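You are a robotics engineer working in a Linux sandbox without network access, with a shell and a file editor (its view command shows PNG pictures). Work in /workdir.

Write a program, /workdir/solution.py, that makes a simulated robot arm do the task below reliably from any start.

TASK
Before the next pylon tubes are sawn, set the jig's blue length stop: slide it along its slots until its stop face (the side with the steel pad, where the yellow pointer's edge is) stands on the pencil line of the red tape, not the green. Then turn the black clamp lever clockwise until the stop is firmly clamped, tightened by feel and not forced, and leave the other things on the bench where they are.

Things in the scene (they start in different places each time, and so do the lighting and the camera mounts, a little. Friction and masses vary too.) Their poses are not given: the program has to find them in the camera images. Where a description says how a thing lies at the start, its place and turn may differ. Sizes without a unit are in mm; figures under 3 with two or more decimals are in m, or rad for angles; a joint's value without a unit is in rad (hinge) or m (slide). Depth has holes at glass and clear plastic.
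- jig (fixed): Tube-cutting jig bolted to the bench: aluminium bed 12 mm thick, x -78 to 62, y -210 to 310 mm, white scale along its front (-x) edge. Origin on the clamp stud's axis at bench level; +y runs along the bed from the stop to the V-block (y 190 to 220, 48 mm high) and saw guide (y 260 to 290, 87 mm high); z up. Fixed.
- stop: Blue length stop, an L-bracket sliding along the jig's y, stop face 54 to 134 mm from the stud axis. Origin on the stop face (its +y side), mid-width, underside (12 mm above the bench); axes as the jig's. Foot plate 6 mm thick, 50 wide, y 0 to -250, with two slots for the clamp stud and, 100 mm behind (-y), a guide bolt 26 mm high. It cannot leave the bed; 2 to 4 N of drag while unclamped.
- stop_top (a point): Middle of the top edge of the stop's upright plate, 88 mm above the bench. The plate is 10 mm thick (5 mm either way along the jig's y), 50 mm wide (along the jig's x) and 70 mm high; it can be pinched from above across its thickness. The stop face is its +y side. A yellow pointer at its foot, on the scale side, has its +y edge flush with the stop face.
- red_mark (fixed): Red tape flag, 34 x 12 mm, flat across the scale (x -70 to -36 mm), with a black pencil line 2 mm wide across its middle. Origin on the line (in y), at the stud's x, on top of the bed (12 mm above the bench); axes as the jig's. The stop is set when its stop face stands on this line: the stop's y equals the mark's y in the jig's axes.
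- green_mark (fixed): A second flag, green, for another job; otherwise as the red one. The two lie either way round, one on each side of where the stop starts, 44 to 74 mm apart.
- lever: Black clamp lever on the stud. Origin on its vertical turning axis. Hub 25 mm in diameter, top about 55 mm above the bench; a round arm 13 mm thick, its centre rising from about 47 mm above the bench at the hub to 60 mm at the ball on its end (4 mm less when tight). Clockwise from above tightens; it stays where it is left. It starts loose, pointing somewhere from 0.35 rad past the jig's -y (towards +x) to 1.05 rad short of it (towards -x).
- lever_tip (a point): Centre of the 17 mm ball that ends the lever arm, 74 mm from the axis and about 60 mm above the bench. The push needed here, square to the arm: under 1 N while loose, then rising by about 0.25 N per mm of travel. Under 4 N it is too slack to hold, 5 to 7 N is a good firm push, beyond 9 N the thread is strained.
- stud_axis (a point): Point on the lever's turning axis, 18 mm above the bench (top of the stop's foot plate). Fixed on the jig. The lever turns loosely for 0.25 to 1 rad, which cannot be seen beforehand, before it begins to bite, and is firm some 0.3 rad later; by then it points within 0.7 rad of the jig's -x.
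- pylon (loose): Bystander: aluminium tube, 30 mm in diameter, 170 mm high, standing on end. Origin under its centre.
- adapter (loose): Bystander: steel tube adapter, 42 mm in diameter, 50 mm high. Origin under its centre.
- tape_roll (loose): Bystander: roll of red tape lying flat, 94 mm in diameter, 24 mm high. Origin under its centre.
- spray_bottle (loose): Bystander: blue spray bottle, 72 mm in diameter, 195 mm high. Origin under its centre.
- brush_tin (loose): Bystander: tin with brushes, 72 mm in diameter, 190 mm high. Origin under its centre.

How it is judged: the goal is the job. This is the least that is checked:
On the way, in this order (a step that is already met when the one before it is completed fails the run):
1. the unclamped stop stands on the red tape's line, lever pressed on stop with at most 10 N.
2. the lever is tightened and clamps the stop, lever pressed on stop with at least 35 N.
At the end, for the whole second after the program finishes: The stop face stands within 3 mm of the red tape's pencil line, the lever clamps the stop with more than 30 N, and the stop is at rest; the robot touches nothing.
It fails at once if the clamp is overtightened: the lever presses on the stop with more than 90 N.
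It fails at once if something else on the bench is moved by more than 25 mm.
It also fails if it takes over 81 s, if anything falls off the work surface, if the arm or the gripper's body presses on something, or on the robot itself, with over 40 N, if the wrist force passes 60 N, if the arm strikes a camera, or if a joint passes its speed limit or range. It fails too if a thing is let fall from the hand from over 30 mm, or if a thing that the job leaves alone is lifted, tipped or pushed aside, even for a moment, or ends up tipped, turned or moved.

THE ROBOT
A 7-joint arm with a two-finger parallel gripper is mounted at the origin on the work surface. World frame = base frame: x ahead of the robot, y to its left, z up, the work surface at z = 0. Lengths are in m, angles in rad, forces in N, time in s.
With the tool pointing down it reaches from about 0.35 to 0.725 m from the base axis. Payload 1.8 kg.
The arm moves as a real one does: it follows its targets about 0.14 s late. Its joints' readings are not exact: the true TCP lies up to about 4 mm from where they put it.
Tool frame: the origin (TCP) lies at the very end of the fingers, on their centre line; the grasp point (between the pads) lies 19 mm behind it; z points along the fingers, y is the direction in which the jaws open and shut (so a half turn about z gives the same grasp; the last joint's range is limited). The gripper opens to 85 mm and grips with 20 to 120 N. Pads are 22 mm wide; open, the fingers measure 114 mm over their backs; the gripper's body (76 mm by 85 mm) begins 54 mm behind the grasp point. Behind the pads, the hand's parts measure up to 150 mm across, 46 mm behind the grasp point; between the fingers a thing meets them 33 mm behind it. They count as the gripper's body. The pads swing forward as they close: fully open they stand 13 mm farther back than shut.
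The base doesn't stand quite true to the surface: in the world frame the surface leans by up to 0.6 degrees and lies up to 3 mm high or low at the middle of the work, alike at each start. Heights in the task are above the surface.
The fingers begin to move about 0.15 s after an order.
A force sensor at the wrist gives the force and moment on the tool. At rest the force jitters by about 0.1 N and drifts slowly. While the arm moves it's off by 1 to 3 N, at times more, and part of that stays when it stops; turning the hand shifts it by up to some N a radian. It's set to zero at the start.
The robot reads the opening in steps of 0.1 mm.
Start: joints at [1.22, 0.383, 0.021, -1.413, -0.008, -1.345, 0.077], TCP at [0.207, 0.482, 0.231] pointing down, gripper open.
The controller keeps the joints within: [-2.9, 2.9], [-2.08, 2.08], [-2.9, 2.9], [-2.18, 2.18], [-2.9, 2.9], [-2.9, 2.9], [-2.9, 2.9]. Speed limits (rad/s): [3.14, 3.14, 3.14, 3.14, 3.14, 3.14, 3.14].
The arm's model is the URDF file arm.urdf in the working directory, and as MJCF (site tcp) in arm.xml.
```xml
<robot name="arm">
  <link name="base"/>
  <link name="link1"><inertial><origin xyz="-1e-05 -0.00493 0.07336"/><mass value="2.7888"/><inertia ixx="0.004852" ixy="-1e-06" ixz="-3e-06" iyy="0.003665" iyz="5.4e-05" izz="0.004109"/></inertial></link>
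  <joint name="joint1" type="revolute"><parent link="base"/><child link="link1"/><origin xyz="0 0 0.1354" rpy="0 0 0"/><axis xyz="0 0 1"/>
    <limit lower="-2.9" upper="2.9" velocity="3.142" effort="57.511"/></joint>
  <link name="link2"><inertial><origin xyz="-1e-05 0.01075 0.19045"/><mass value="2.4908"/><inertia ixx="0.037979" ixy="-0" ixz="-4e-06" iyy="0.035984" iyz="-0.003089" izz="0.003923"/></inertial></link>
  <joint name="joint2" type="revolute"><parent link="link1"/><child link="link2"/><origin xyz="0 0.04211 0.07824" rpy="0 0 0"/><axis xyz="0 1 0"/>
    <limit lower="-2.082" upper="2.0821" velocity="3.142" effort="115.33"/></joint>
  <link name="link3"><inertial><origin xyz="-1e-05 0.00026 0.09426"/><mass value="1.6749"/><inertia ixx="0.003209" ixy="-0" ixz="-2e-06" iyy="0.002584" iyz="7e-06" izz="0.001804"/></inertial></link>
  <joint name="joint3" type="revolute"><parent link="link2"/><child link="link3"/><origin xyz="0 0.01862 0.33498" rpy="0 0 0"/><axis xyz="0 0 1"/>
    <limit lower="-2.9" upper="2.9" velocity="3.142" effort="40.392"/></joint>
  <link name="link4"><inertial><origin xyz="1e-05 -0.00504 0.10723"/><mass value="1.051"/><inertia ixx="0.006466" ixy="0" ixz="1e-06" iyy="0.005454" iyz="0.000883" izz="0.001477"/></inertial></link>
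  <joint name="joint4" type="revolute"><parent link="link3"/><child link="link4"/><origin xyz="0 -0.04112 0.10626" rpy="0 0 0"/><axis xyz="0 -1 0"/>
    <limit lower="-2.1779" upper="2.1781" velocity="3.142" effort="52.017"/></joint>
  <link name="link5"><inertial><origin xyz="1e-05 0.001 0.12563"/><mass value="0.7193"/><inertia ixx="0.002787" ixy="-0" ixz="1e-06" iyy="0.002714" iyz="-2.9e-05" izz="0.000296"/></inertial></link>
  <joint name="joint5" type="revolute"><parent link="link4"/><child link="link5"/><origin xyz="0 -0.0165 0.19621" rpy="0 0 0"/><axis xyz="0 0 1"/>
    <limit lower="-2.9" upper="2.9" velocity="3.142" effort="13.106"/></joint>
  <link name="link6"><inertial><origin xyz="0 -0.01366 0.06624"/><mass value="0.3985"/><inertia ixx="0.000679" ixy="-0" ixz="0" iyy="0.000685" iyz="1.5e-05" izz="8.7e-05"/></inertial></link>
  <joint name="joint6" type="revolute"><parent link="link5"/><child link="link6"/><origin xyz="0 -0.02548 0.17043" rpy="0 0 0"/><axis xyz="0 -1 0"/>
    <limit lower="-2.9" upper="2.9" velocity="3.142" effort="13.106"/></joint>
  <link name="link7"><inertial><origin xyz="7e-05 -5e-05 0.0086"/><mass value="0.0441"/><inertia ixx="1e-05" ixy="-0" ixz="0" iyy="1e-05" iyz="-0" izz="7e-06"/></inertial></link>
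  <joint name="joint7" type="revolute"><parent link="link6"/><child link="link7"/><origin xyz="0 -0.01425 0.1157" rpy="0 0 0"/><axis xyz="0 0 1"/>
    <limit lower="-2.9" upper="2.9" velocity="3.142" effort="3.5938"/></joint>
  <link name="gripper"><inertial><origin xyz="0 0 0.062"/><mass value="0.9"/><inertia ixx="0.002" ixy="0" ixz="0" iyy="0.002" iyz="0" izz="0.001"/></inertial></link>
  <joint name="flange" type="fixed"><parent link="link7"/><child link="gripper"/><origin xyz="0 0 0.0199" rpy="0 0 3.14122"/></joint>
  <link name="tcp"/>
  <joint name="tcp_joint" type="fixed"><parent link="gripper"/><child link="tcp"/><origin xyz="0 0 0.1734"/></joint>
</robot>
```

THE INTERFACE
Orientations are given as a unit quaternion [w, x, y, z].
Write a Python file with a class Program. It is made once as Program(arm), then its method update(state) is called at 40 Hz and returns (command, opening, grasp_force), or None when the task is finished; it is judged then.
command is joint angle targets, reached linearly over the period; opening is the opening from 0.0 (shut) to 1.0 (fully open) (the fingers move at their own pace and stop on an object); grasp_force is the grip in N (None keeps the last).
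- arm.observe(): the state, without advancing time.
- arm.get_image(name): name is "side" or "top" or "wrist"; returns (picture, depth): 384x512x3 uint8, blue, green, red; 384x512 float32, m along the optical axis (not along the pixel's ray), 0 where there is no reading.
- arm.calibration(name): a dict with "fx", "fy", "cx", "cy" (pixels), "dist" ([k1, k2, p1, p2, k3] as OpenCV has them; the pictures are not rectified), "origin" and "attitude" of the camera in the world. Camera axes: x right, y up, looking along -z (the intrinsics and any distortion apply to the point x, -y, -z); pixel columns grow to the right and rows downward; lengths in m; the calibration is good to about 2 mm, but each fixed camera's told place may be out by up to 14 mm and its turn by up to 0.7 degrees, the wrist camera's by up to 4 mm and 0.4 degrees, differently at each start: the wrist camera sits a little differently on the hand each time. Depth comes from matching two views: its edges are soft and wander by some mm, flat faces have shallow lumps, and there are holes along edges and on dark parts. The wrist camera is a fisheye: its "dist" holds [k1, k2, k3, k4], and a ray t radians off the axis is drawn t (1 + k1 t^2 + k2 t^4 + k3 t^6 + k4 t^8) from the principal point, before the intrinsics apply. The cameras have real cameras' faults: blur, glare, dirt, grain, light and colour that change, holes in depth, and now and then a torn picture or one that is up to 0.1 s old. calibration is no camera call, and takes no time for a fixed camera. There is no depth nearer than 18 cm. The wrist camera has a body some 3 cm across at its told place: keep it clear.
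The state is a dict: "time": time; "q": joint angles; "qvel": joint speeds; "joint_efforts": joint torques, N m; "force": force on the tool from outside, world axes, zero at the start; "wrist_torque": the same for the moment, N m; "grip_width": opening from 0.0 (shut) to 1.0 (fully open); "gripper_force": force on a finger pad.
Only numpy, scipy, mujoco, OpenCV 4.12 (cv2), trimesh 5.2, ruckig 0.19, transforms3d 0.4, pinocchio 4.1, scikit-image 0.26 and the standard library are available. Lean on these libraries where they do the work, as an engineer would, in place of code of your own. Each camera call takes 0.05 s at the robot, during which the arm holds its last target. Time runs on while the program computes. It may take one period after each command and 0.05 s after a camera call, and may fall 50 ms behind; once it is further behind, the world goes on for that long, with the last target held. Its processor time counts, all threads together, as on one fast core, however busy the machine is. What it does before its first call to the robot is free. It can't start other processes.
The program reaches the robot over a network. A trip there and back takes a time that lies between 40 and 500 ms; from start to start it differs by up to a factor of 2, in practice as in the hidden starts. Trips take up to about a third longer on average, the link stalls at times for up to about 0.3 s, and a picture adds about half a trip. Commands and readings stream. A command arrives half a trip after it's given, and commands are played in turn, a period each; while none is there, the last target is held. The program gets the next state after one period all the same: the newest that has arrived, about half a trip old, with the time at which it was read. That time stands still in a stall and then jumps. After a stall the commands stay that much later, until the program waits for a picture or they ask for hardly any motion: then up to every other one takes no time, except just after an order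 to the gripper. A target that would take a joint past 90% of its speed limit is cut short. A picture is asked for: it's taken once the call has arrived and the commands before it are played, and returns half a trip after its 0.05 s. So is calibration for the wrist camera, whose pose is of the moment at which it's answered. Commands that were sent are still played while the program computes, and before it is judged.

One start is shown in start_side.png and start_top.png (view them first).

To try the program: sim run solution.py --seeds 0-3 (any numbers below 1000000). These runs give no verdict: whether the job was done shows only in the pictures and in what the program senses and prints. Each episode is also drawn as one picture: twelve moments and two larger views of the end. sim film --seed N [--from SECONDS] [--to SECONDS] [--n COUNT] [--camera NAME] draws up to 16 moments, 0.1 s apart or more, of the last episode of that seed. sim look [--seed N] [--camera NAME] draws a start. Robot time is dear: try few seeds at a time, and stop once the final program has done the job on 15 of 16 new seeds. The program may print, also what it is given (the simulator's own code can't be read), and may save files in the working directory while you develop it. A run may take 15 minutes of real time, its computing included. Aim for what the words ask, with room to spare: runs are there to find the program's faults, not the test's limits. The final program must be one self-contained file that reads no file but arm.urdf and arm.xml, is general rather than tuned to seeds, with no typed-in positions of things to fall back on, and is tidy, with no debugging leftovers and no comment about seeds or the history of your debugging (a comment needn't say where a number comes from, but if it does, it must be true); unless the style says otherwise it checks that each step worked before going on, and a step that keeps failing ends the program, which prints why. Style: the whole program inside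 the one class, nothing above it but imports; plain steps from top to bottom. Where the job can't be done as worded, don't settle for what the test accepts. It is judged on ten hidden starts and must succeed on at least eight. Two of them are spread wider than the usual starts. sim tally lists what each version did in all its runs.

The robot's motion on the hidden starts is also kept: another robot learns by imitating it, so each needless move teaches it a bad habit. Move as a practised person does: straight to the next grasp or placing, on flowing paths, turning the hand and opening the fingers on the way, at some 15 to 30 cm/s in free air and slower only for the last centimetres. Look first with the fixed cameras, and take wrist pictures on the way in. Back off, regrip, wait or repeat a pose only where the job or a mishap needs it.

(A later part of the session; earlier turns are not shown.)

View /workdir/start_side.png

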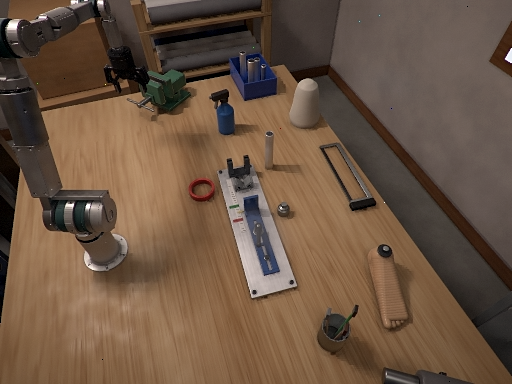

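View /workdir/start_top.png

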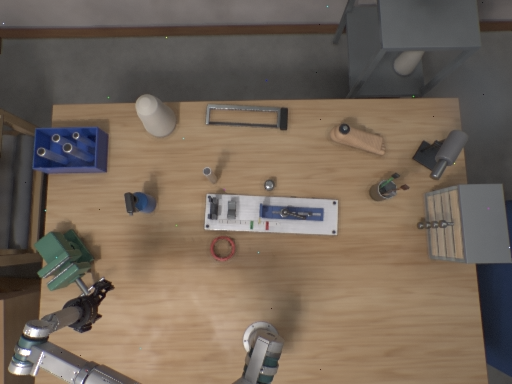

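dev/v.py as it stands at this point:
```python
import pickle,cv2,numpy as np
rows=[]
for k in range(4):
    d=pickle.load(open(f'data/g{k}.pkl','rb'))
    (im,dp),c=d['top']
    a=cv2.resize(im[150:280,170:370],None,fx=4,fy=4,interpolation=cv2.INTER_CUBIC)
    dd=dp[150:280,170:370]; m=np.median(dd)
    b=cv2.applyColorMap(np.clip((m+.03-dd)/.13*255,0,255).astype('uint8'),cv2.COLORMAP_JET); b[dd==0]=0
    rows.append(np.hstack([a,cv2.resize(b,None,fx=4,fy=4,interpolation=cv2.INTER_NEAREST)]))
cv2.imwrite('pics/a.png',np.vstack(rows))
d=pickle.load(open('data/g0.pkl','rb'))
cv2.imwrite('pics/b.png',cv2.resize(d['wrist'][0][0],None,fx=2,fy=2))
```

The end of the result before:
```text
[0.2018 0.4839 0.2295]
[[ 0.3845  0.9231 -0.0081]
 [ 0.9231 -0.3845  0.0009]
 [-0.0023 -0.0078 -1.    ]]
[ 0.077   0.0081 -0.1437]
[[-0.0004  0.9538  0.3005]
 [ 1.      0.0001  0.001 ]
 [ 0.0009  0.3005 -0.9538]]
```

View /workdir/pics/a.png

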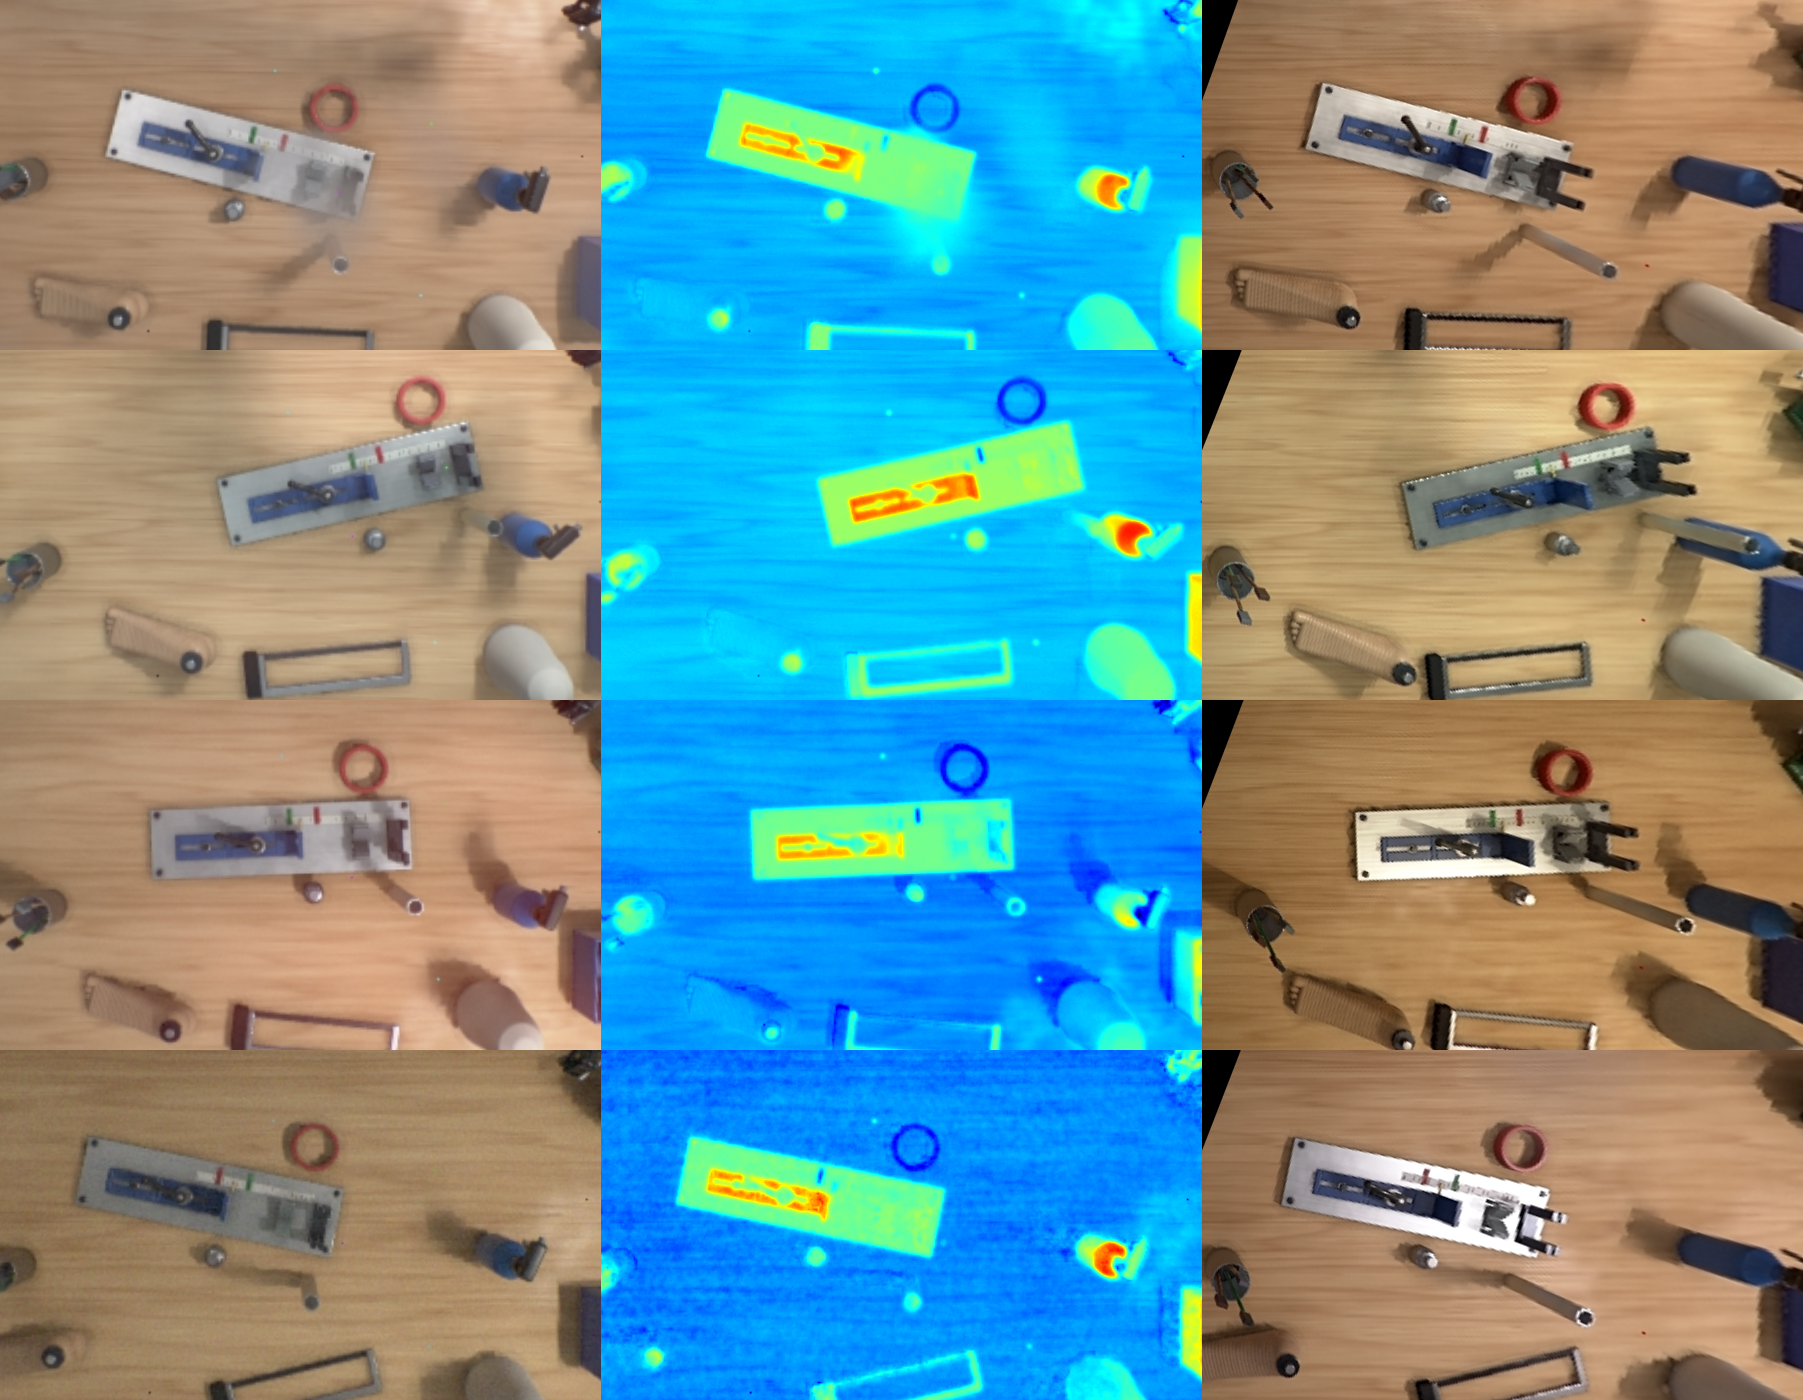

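```bash
cd /workdir; cat > dev/k2.py <<'E'
import numpy as np,mujoco
from scipy.spatial.transform import Rotation as Ro
np.set_printoptions(precision=2,suppress=True)
m=mujoco.MjModel.from_xml_path('arm.xml');D=mujoco.MjData(m)
def ik(q,p,yaw,q3):
    q=q.copy();q[2]=q3;c,s=np.cos(yaw),np.sin(yaw);Rt=np.array([[c,s,0],[s,-c,0],[0,0,-1]]);J=np.zeros((6,7));f=[0,1,3,4,5,6]
    for i in range(10):
        D.qpos[:]=q;mujoco.mj_kinematics(m,D);mujoco.mj_comPos(m,D);mujoco.mj_jacSite(m,D,J[:3],J[3:],0)
        e=np.r_[p-D.site_xpos[0],Ro.from_matrix(Rt@D.site_xmat[0].reshape(3,3).T).as_rotvec()]
        q[f]+=np.linalg.solve(J[:,f],e)
    return q
q0=np.array([1.22, 0.383, 0.021, -1.413, -0.008, -1.345, 0.077])
for r in [.38,.45,.55,.68]:
  for q3 in [-1.2,-.8,-.4,0,.4,.8,1.2]:
    q=q0
    for t in np.linspace(0,1,30):
        q=ik(q,np.array([.2,.48,.23])*(1-t)+t*np.array([r,0,.07]),1.17*(1-t)+t*np.pi,q3*t)
    print(r,q)
E
python dev/k2.py
```

```text
0.38 [ 0.85  0.84 -1.2  -1.89  0.9  -1.09 -3.87]
0.38 [ 0.7   0.53 -0.8  -1.94  0.5  -0.87 -3.5 ]
0.38 [ 0.42  0.36 -0.4  -2.01  0.19 -0.8  -3.23]
0.38 [ 0.1   0.27  0.   -2.08  0.   -0.78 -3.04]
0.38 [-0.24  0.23  0.4  -2.15 -0.12 -0.78 -2.91]
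0.38 [-0.58  0.21  0.8  -2.21 -0.21 -0.79 -2.78]
0.38 [-0.89  0.23  1.2  -2.26 -0.3  -0.81 -2.63]
0.45 [ 0.74  0.96 -1.2  -1.69  0.96 -1.2  -3.85]
0.45 [ 0.61  0.67 -0.8  -1.74  0.57 -0.98 -3.55]
0.45 [ 0.38  0.5  -0.4  -1.81  0.24 -0.88 -3.28]
0.45 [ 0.08  0.4   0.   -1.89  0.   -0.85 -3.06]
0.45 [-0.23  0.36  0.4  -1.96 -0.18 -0.86 -2.88]
0.45 [-0.55  0.36  0.8  -2.03 -0.33 -0.88 -2.71]
0.45 [-0.83  0.43  1.2  -2.09 -0.5  -0.95 -2.5 ]
0.55 [ 0.6   1.1  -1.2  -1.37  1.02 -1.34 -3.76]
0.55 [ 0.5   0.86 -0.8  -1.42  0.64 -1.13 -3.54]
0.55 [ 0.31  0.69 -0.4  -1.49  0.29 -1.02 -3.3 ]
0.55 [ 0.07  0.58  0.   -1.57 -0.   -0.98 -3.07]
0.55 [-0.21  0.54  0.4  -1.66 -0.24 -0.99 -2.87]
0.55 [-0.49  0.57  0.8  -1.73 -0.46 -1.04 -2.67]
0.55 [-0.73  0.68  1.2  -1.79 -0.69 -1.17 -2.45]
0.68 [ 0.37  1.26 -1.2  -0.86  1.09 -1.51 -3.56]
0.68 [ 0.33  1.09 -0.8  -0.9   0.71 -1.37 -3.43]
0.68 [ 0.22  0.95 -0.4  -0.97  0.34 -1.27 -3.27]
0.68 [ 0.05  0.86  0.   -1.06  0.   -1.23 -3.09]
0.68 [-0.15  0.82  0.4  -1.15 -0.31 -1.24 -2.9 ]
0.68 [-0.36  0.84  0.8  -1.23 -0.59 -1.3  -2.72]
0.68 [-0.54  0.95  1.2  -1.3  -0.87 -1.44 -2.56]
```

```bash
cd /workdir; cat > dev/base.py <<'E'
import cv2, mujoco, pickle, glob
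import numpy as np
from scipy.interpolate import BSpline
from scipy.spatial.transform import Rotation
class Base:
    DT=.025
    def __init__(self, arm):
        cv2.setNumThreads(1)
        self.arm=arm
        self.model=mujoco.MjModel.from_xml_path('arm.xml'); self.data=mujoco.MjData(self.model)
        self.opening=1.; self.steps=self.run(); self.log=[]; self.pics=[]; self.tag=''
    def update(self,state):
        self.state=state
        r=next(self.steps,None)
        if r is None:
            k=len(glob.glob('/workdir/data/e*.pkl')); pickle.dump((self.log,self.pics),open(f'/workdir/data/e{k}.pkl','wb')); print('saved',k)
        else: self.log.append(dict(state,cmd=r[0].copy(),tag=self.tag))
        return r
    def fk(self,q):
        self.data.qpos[:]=q; mujoco.mj_kinematics(self.model,self.data)
        return self.data.site_xpos[0].copy(), self.data.site_xmat[0].reshape(3,3).copy()
    def ik(self,pose,q,n=3):
        q=q.copy(); q[2]=pose[4]; c,s=np.cos(pose[3]),np.sin(pose[3]); Rt=np.array([[c,s,0],[s,-c,0],[0,0,-1]]);J=np.zeros((6,7));f=[0,1,3,4,5,6]
        for i in range(n):
            p,R=self.fk(q); mujoco.mj_comPos(self.model,self.data); mujoco.mj_jacSite(self.model,self.data,J[:3],J[3:],0)
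            q[f]+=np.linalg.solve(J[:,f],np.r_[pose[:3]-p,Rotation.from_matrix(Rt@R.T).as_rotvec()])
        return q
    def go(self,pose):
        self.pose=np.array(pose); self.q=self.ik(self.pose,self.q); return self.q,self.opening,20.
    def move(self,pts,T):
        pts=np.array([self.pose,*pts]);k=len(pts)-1
        b=BSpline([0]*(k+1)+[1]*(k+1),pts,k)
        for t in np.linspace(0,1,int(T/self.DT)+1)[1:]: yield self.go(b(t**3*(10-15*t+6*t*t)))
    def hold(self,T):
        for i in range(int(T/self.DT)): yield self.go(self.pose)
    def pic(self,n):
        im,dp=self.arm.get_image(n); c=self.arm.calibration(n); self.pics.append((n,im,dp,c,self.arm.observe(),self.tag)); return im,dp,c
    def coarse(self,im,c):
        Rc=Rotation.from_quat(c['attitude'],scalar_first=True).as_matrix()@np.diag([1,-1,-1])
        K=np.array([[c['fx'],0,c['cx']],[0,c['fy'],c['cy']],[0,0,1]])
        X,Y=np.meshgrid(np.arange(.15,.9,.004),np.arange(-.65,.65,.004),indexing='ij')
        P=np.stack([X,Y,X*0+.012],-1).reshape(-1,3)
        uv=cv2.projectPoints((P-c['origin'])@Rc,np.zeros(3),np.zeros(3),K,c['dist'])[0].reshape(*X.shape,2).astype('f4')
        f=cv2.remap(im,uv,None,cv2.INTER_LINEAR).astype('f4')+8
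        l=np.log(f[...,0]/f[...,2]); best=(-1,)
        u,v=np.meshgrid(np.arange(-50,51)*.004,np.arange(-85,86)*.004,indexing='ij')
        for a in np.arange(-.6,.6,.02):
            x=np.cos(a)*u+np.sin(a)*v; y=-np.sin(a)*u+np.cos(a)*v+.05
            T=((abs(x+.008)<.07)&(abs(y-.05)<.26))*1.+((abs(x)<.025)&(y<.094)&(y>-.156))
            r=cv2.matchTemplate(l,T.astype('f4'),cv2.TM_CCOEFF_NORMED); i,j=np.unravel_index(r.argmax(),r.shape)
            if r[i,j]>best[0]: best=(r[i,j],X[i+50,j+85]+.05*np.sin(a),Y[i+50,j+85]-.05*np.cos(a),a)
        return best
E
cat dev/base.py - > dev/e1.py <<'E'
class Program(Base):
    def run(self):
        self.q=self.state['q'].copy(); p,R=self.fk(self.q); self.pose=np.r_[p,np.arctan2(R[1,0],R[0,0]),self.q[2]]
        im,dp,c=self.pic('top'); s,x,y,a=self.coarse(im,c); print(s,x,y,a)
        def P(u,v,z,yaw,q3=.9): return np.array([x+np.cos(a)*u-np.sin(a)*v,y+np.sin(a)*u+np.cos(a)*v,z,a+yaw,q3])
        self.tag='transit'
        yield from self.move([P(0,.09,.25,np.pi)*[1,1,1,1,1],P(0,.09,.16,np.pi)],3.)
        self.opening=.55
        self.tag='h'; self.pic('wrist'); yield from self.hold(.6); self.pic('wrist')
        yield from self.move([P(0,.09,.11,np.pi)],1.);yield from self.hold(.3); self.pic('wrist')
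        self.opening=0
        def arc(t,rot): return P(.074*np.cos(t),.074*np.sin(t),.13,t+np.pi if rot else 0.5)
        for rot,sp in [(1,.03),(1,.015),(0,.03),(0,.015)]:
            self.tag='mv'
            yield from self.move([arc(-1.6,rot)],1.3); self.tag='h'; yield from self.hold(.6)
            if sp==.03: self.pic('wrist')
            self.tag=f'arc{rot}{sp}'
            t=-1.6;v=0
            while t>-2.8:
                v=min(sp,v+.1*self.DT); t-=v*self.DT/.074; yield self.go(arc(t,rot))
            self.tag='h'; yield from self.hold(1.)
E
sim run dev/e1.py --seeds 0-1
cat > dev/p.py <<'E'
import pickle,sys,numpy as np,cv2
def plot(series,name,W=1500,H=260):
    out=[]
    for title,t,Y in series:
        im=np.full((H,W,3),255,'u1');Y=np.array(Y).reshape(len(t),-1);lo,hi=Y.min(),Y.max()+1e-9
        st=10**np.floor(np.log10((hi-lo)/2.5))
        if (hi-lo)/st>12: st*=2
        fy=lambda y:H-8-(y-lo)/(hi-lo)*(H-25); fx=lambda x:50+(x-t[0])/(t[-1]-t[0])*(W-60)
        for g in np.arange(np.ceil(lo/st)*st,hi,st): cv2.line(im,(50,int(fy(g))),(W,int(fy(g))),(220,220,220));cv2.putText(im,f'{g:.3g}',(0,int(fy(g))),0,.4,(0,0,0))
        for g in np.arange(np.ceil(t[0]),t[-1],1): cv2.line(im,(int(fx(g)),0),(int(fx(g)),H),(230,230,230));cv2.putText(im,f'{g:.0f}',(int(fx(g)),H-2),0,.4,(0,0,0))
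        for k in range(Y.shape[1]): cv2.polylines(im,[np.c_[fx(t),fy(Y[:,k])].astype('i4')],False,[(0,0,255),(0,160,0),(255,0,0),(0,0,0),(200,0,200),(200,200,0),(0,150,255)][k],1,cv2.LINE_AA)
        cv2.putText(im,title,(60,12),0,.5,(0,0,0));out.append(im)
    cv2.imwrite(name,np.vstack(out))
if __name__=='__main__':
    S=[];W=[]
    for k in sys.argv[1:]:
        log,pics=pickle.load(open(f'data/e{k}.pkl','rb'));g=lambda n:np.array([l[n] for l in log]);t=g('time')
        S+=[('F',t,g('force')),('T',t,g('wrist_torque')),('qv',t,g('qvel'))]
        W.append(np.vstack([p[1] for p in pics if p[0]=='wrist']))
    plot(S,'pics/a.png');cv2.imwrite('pics/b.png',np.hstack(W))
E
python dev/p.py 0 1
```

View /workdir/pics/a.png

View /workdir/pics/b.png

```text
seed 0: ran (37.22 s, 0.14 s of it while the program computed)
  peaks (forces smoothed over 0.04 s; joint_speed as a share of its limit): {'wrist_N': 1.39, 'joint_speed': 0.75}
  printed:
    0.9394609 0.5051459724053926 -0.12231949890672518 -0.2599999999999997
    saved 1
seed 1: ran (37.39 s, 0.15 s of it while the program computed)
  peaks (forces smoothed over 0.04 s; joint_speed as a share of its limit): {'wrist_N': 1.33, 'joint_speed': 0.73}
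  printed:
    0.91656536 0.4889114811540438 0.09720512753347041 0.22000000000000075
    saved 0
seed 0 drawn, picture: /workdir/pics/film_6_0.png
seed 1 drawn, picture: /workdir/pics/film_6_1.png
2 run
```

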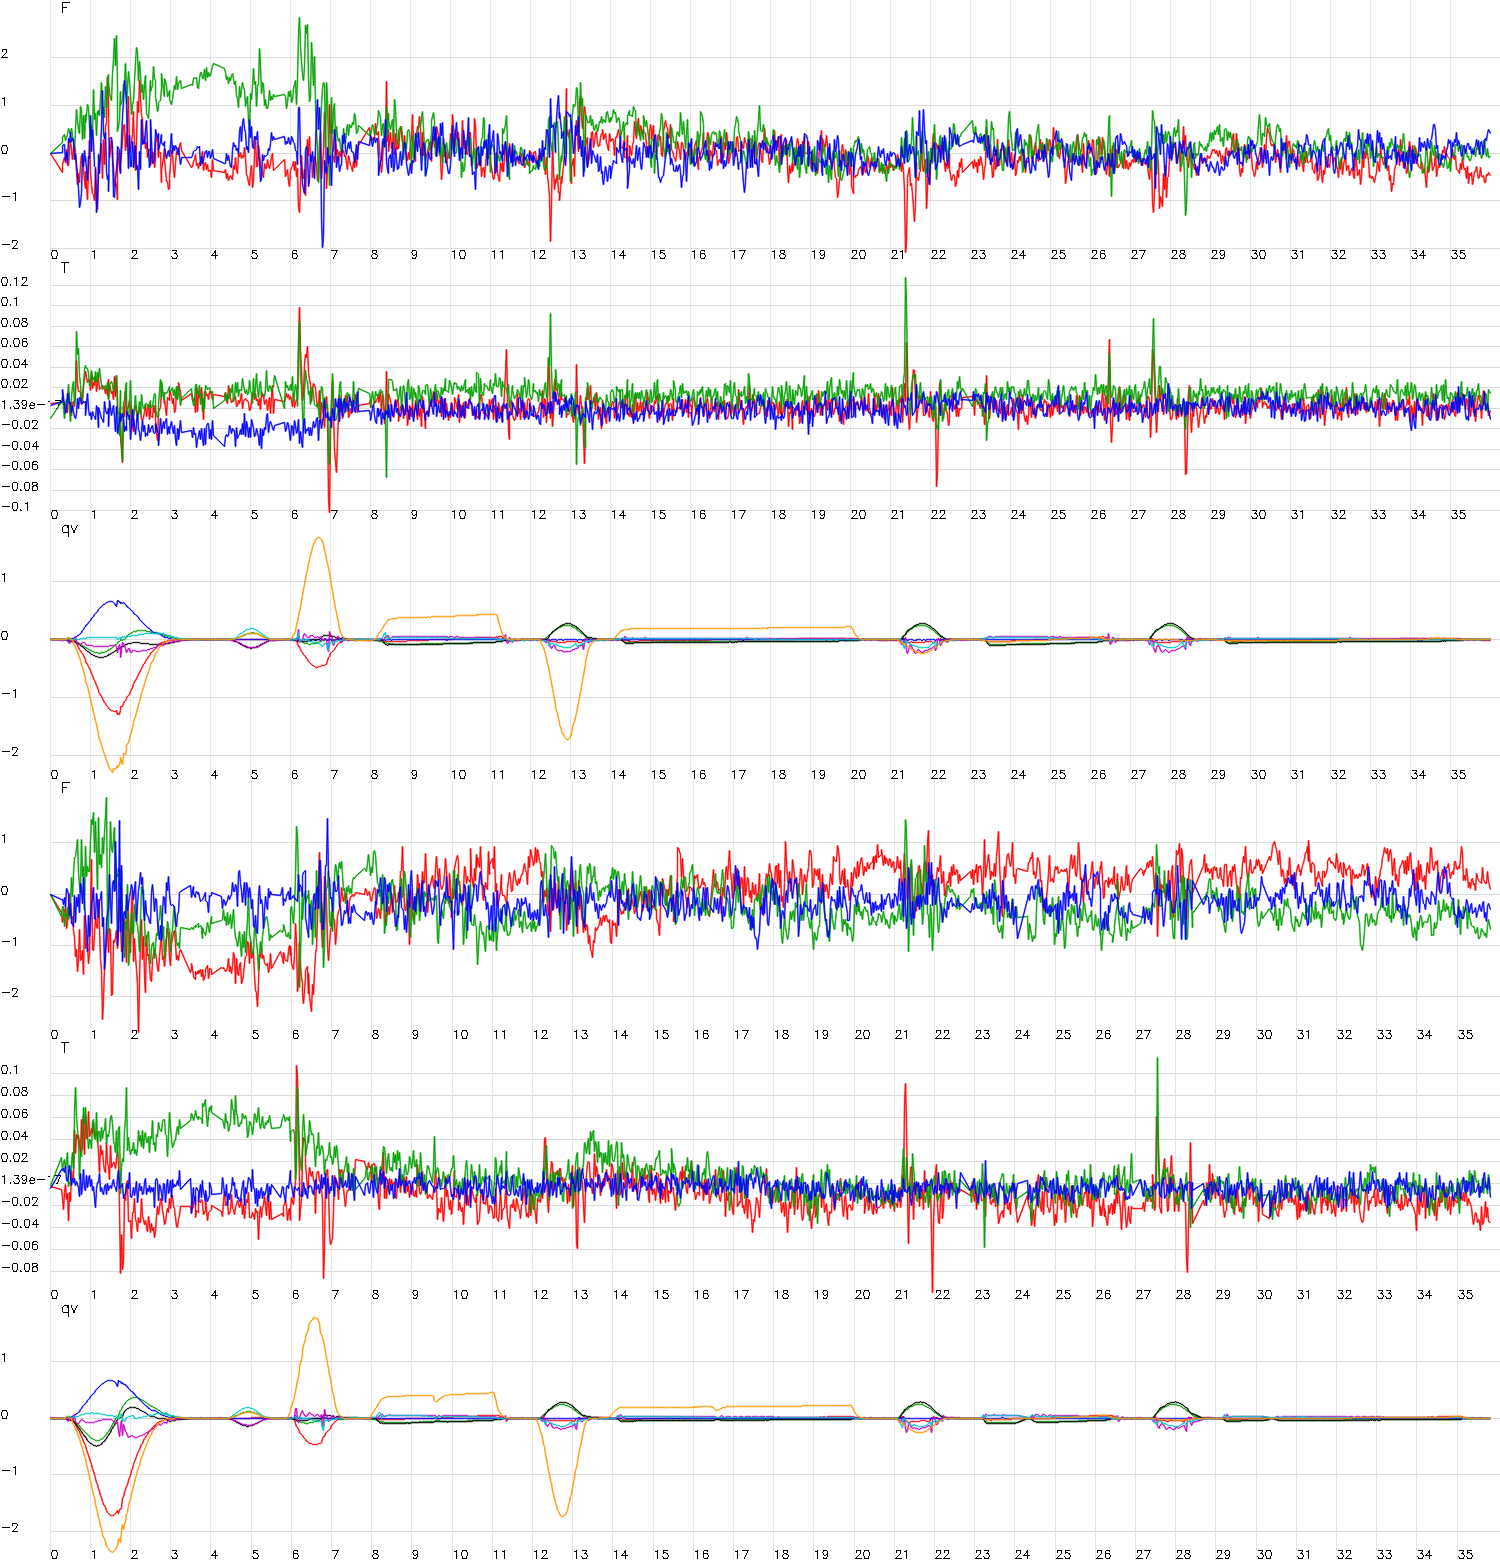

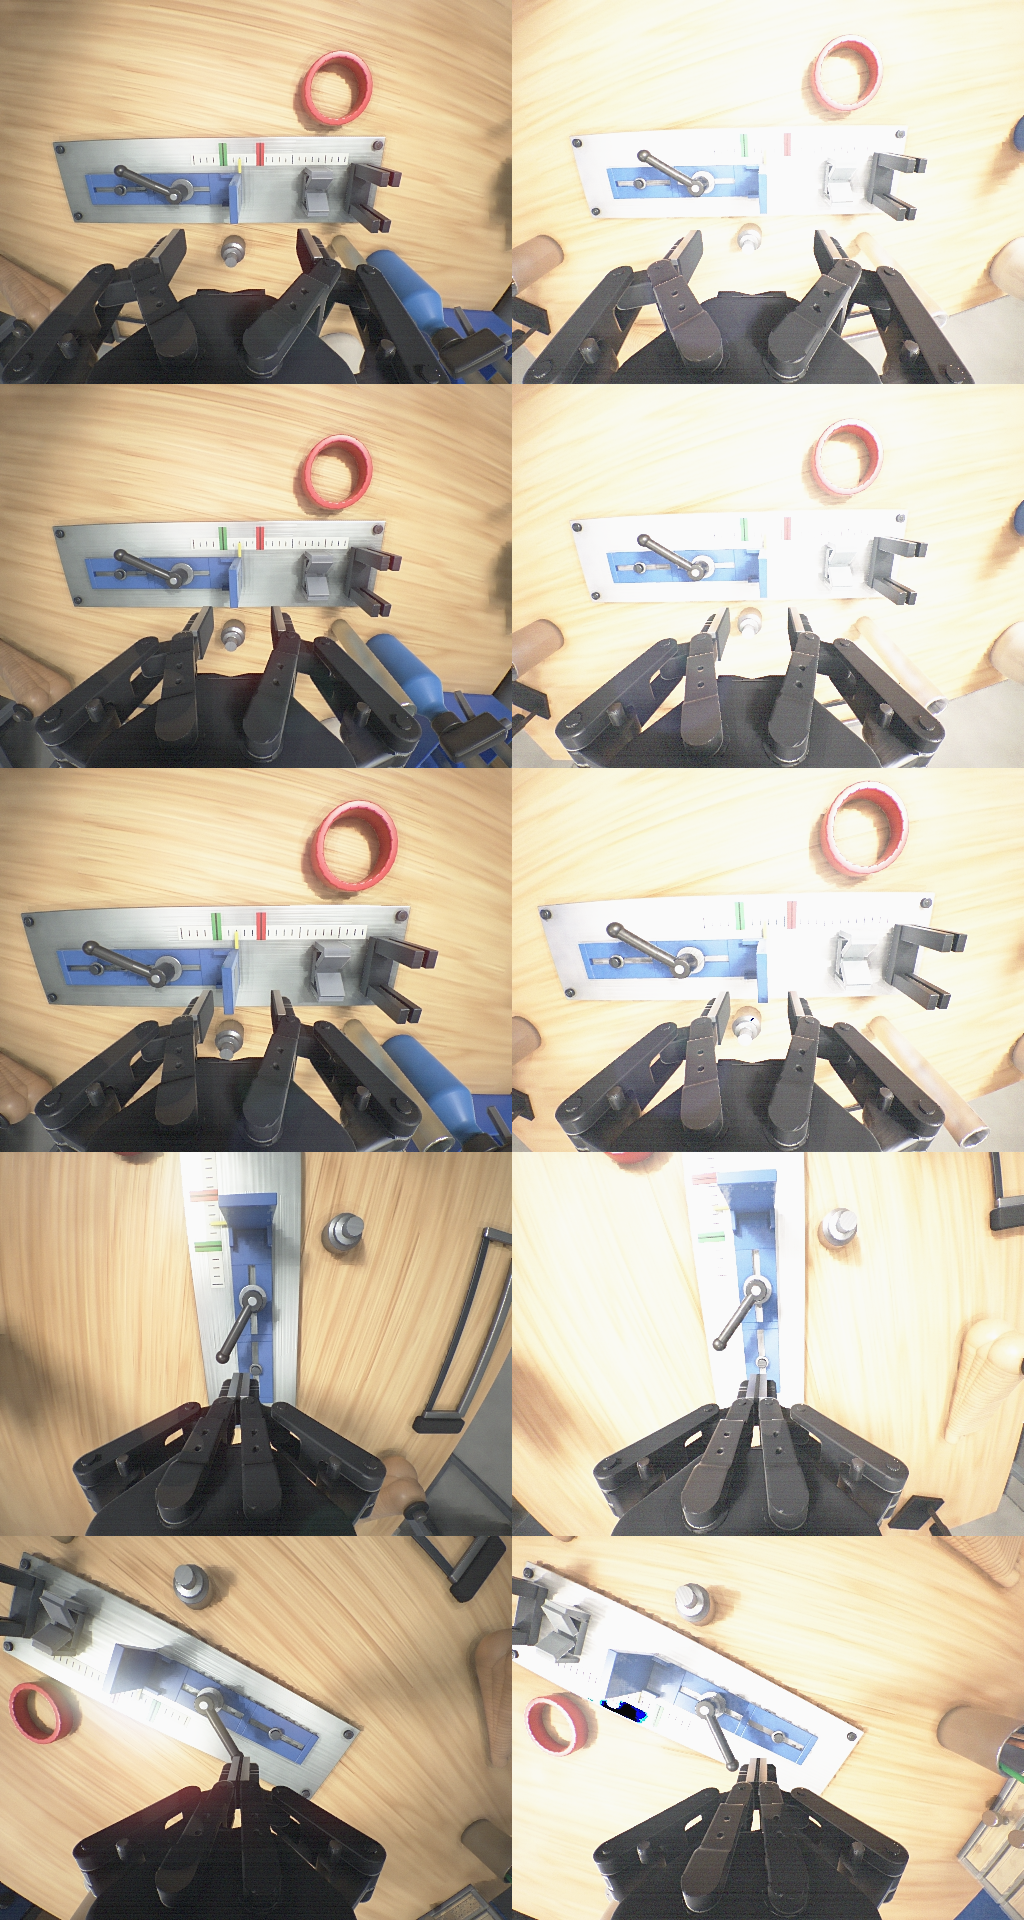

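```bash
cd /workdir; cat > dev/v.py <<'E'
import pickle,cv2,numpy as np
rows=[]
for k in range(2):
    log,pics=pickle.load(open(f'data/e{k}.pkl','rb'))
    for i in (2,3):
        n,im,dp,c,st,_=pics[i]
        s=np.s_[120:245,70:290]
        a=cv2.resize(im[s],None,fx=4,fy=4,interpolation=cv2.INTER_CUBIC)
        dd=dp[s]; m=np.median(dd)
        b=cv2.applyColorMap(np.clip((m+.03-dd)/.13*255,0,255).astype('uint8'),cv2.COLORMAP_JET); b[dd==0]=0
        rows.append(np.hstack([a,cv2.resize(b,None,fx=4,fy=4,interpolation=cv2.INTER_NEAREST)]))
cv2.imwrite('pics/a.png',np.vstack(rows))
E
python dev/v.py
```

View /workdir/pics/a.png

View /workdir/pics/film_6_1.png

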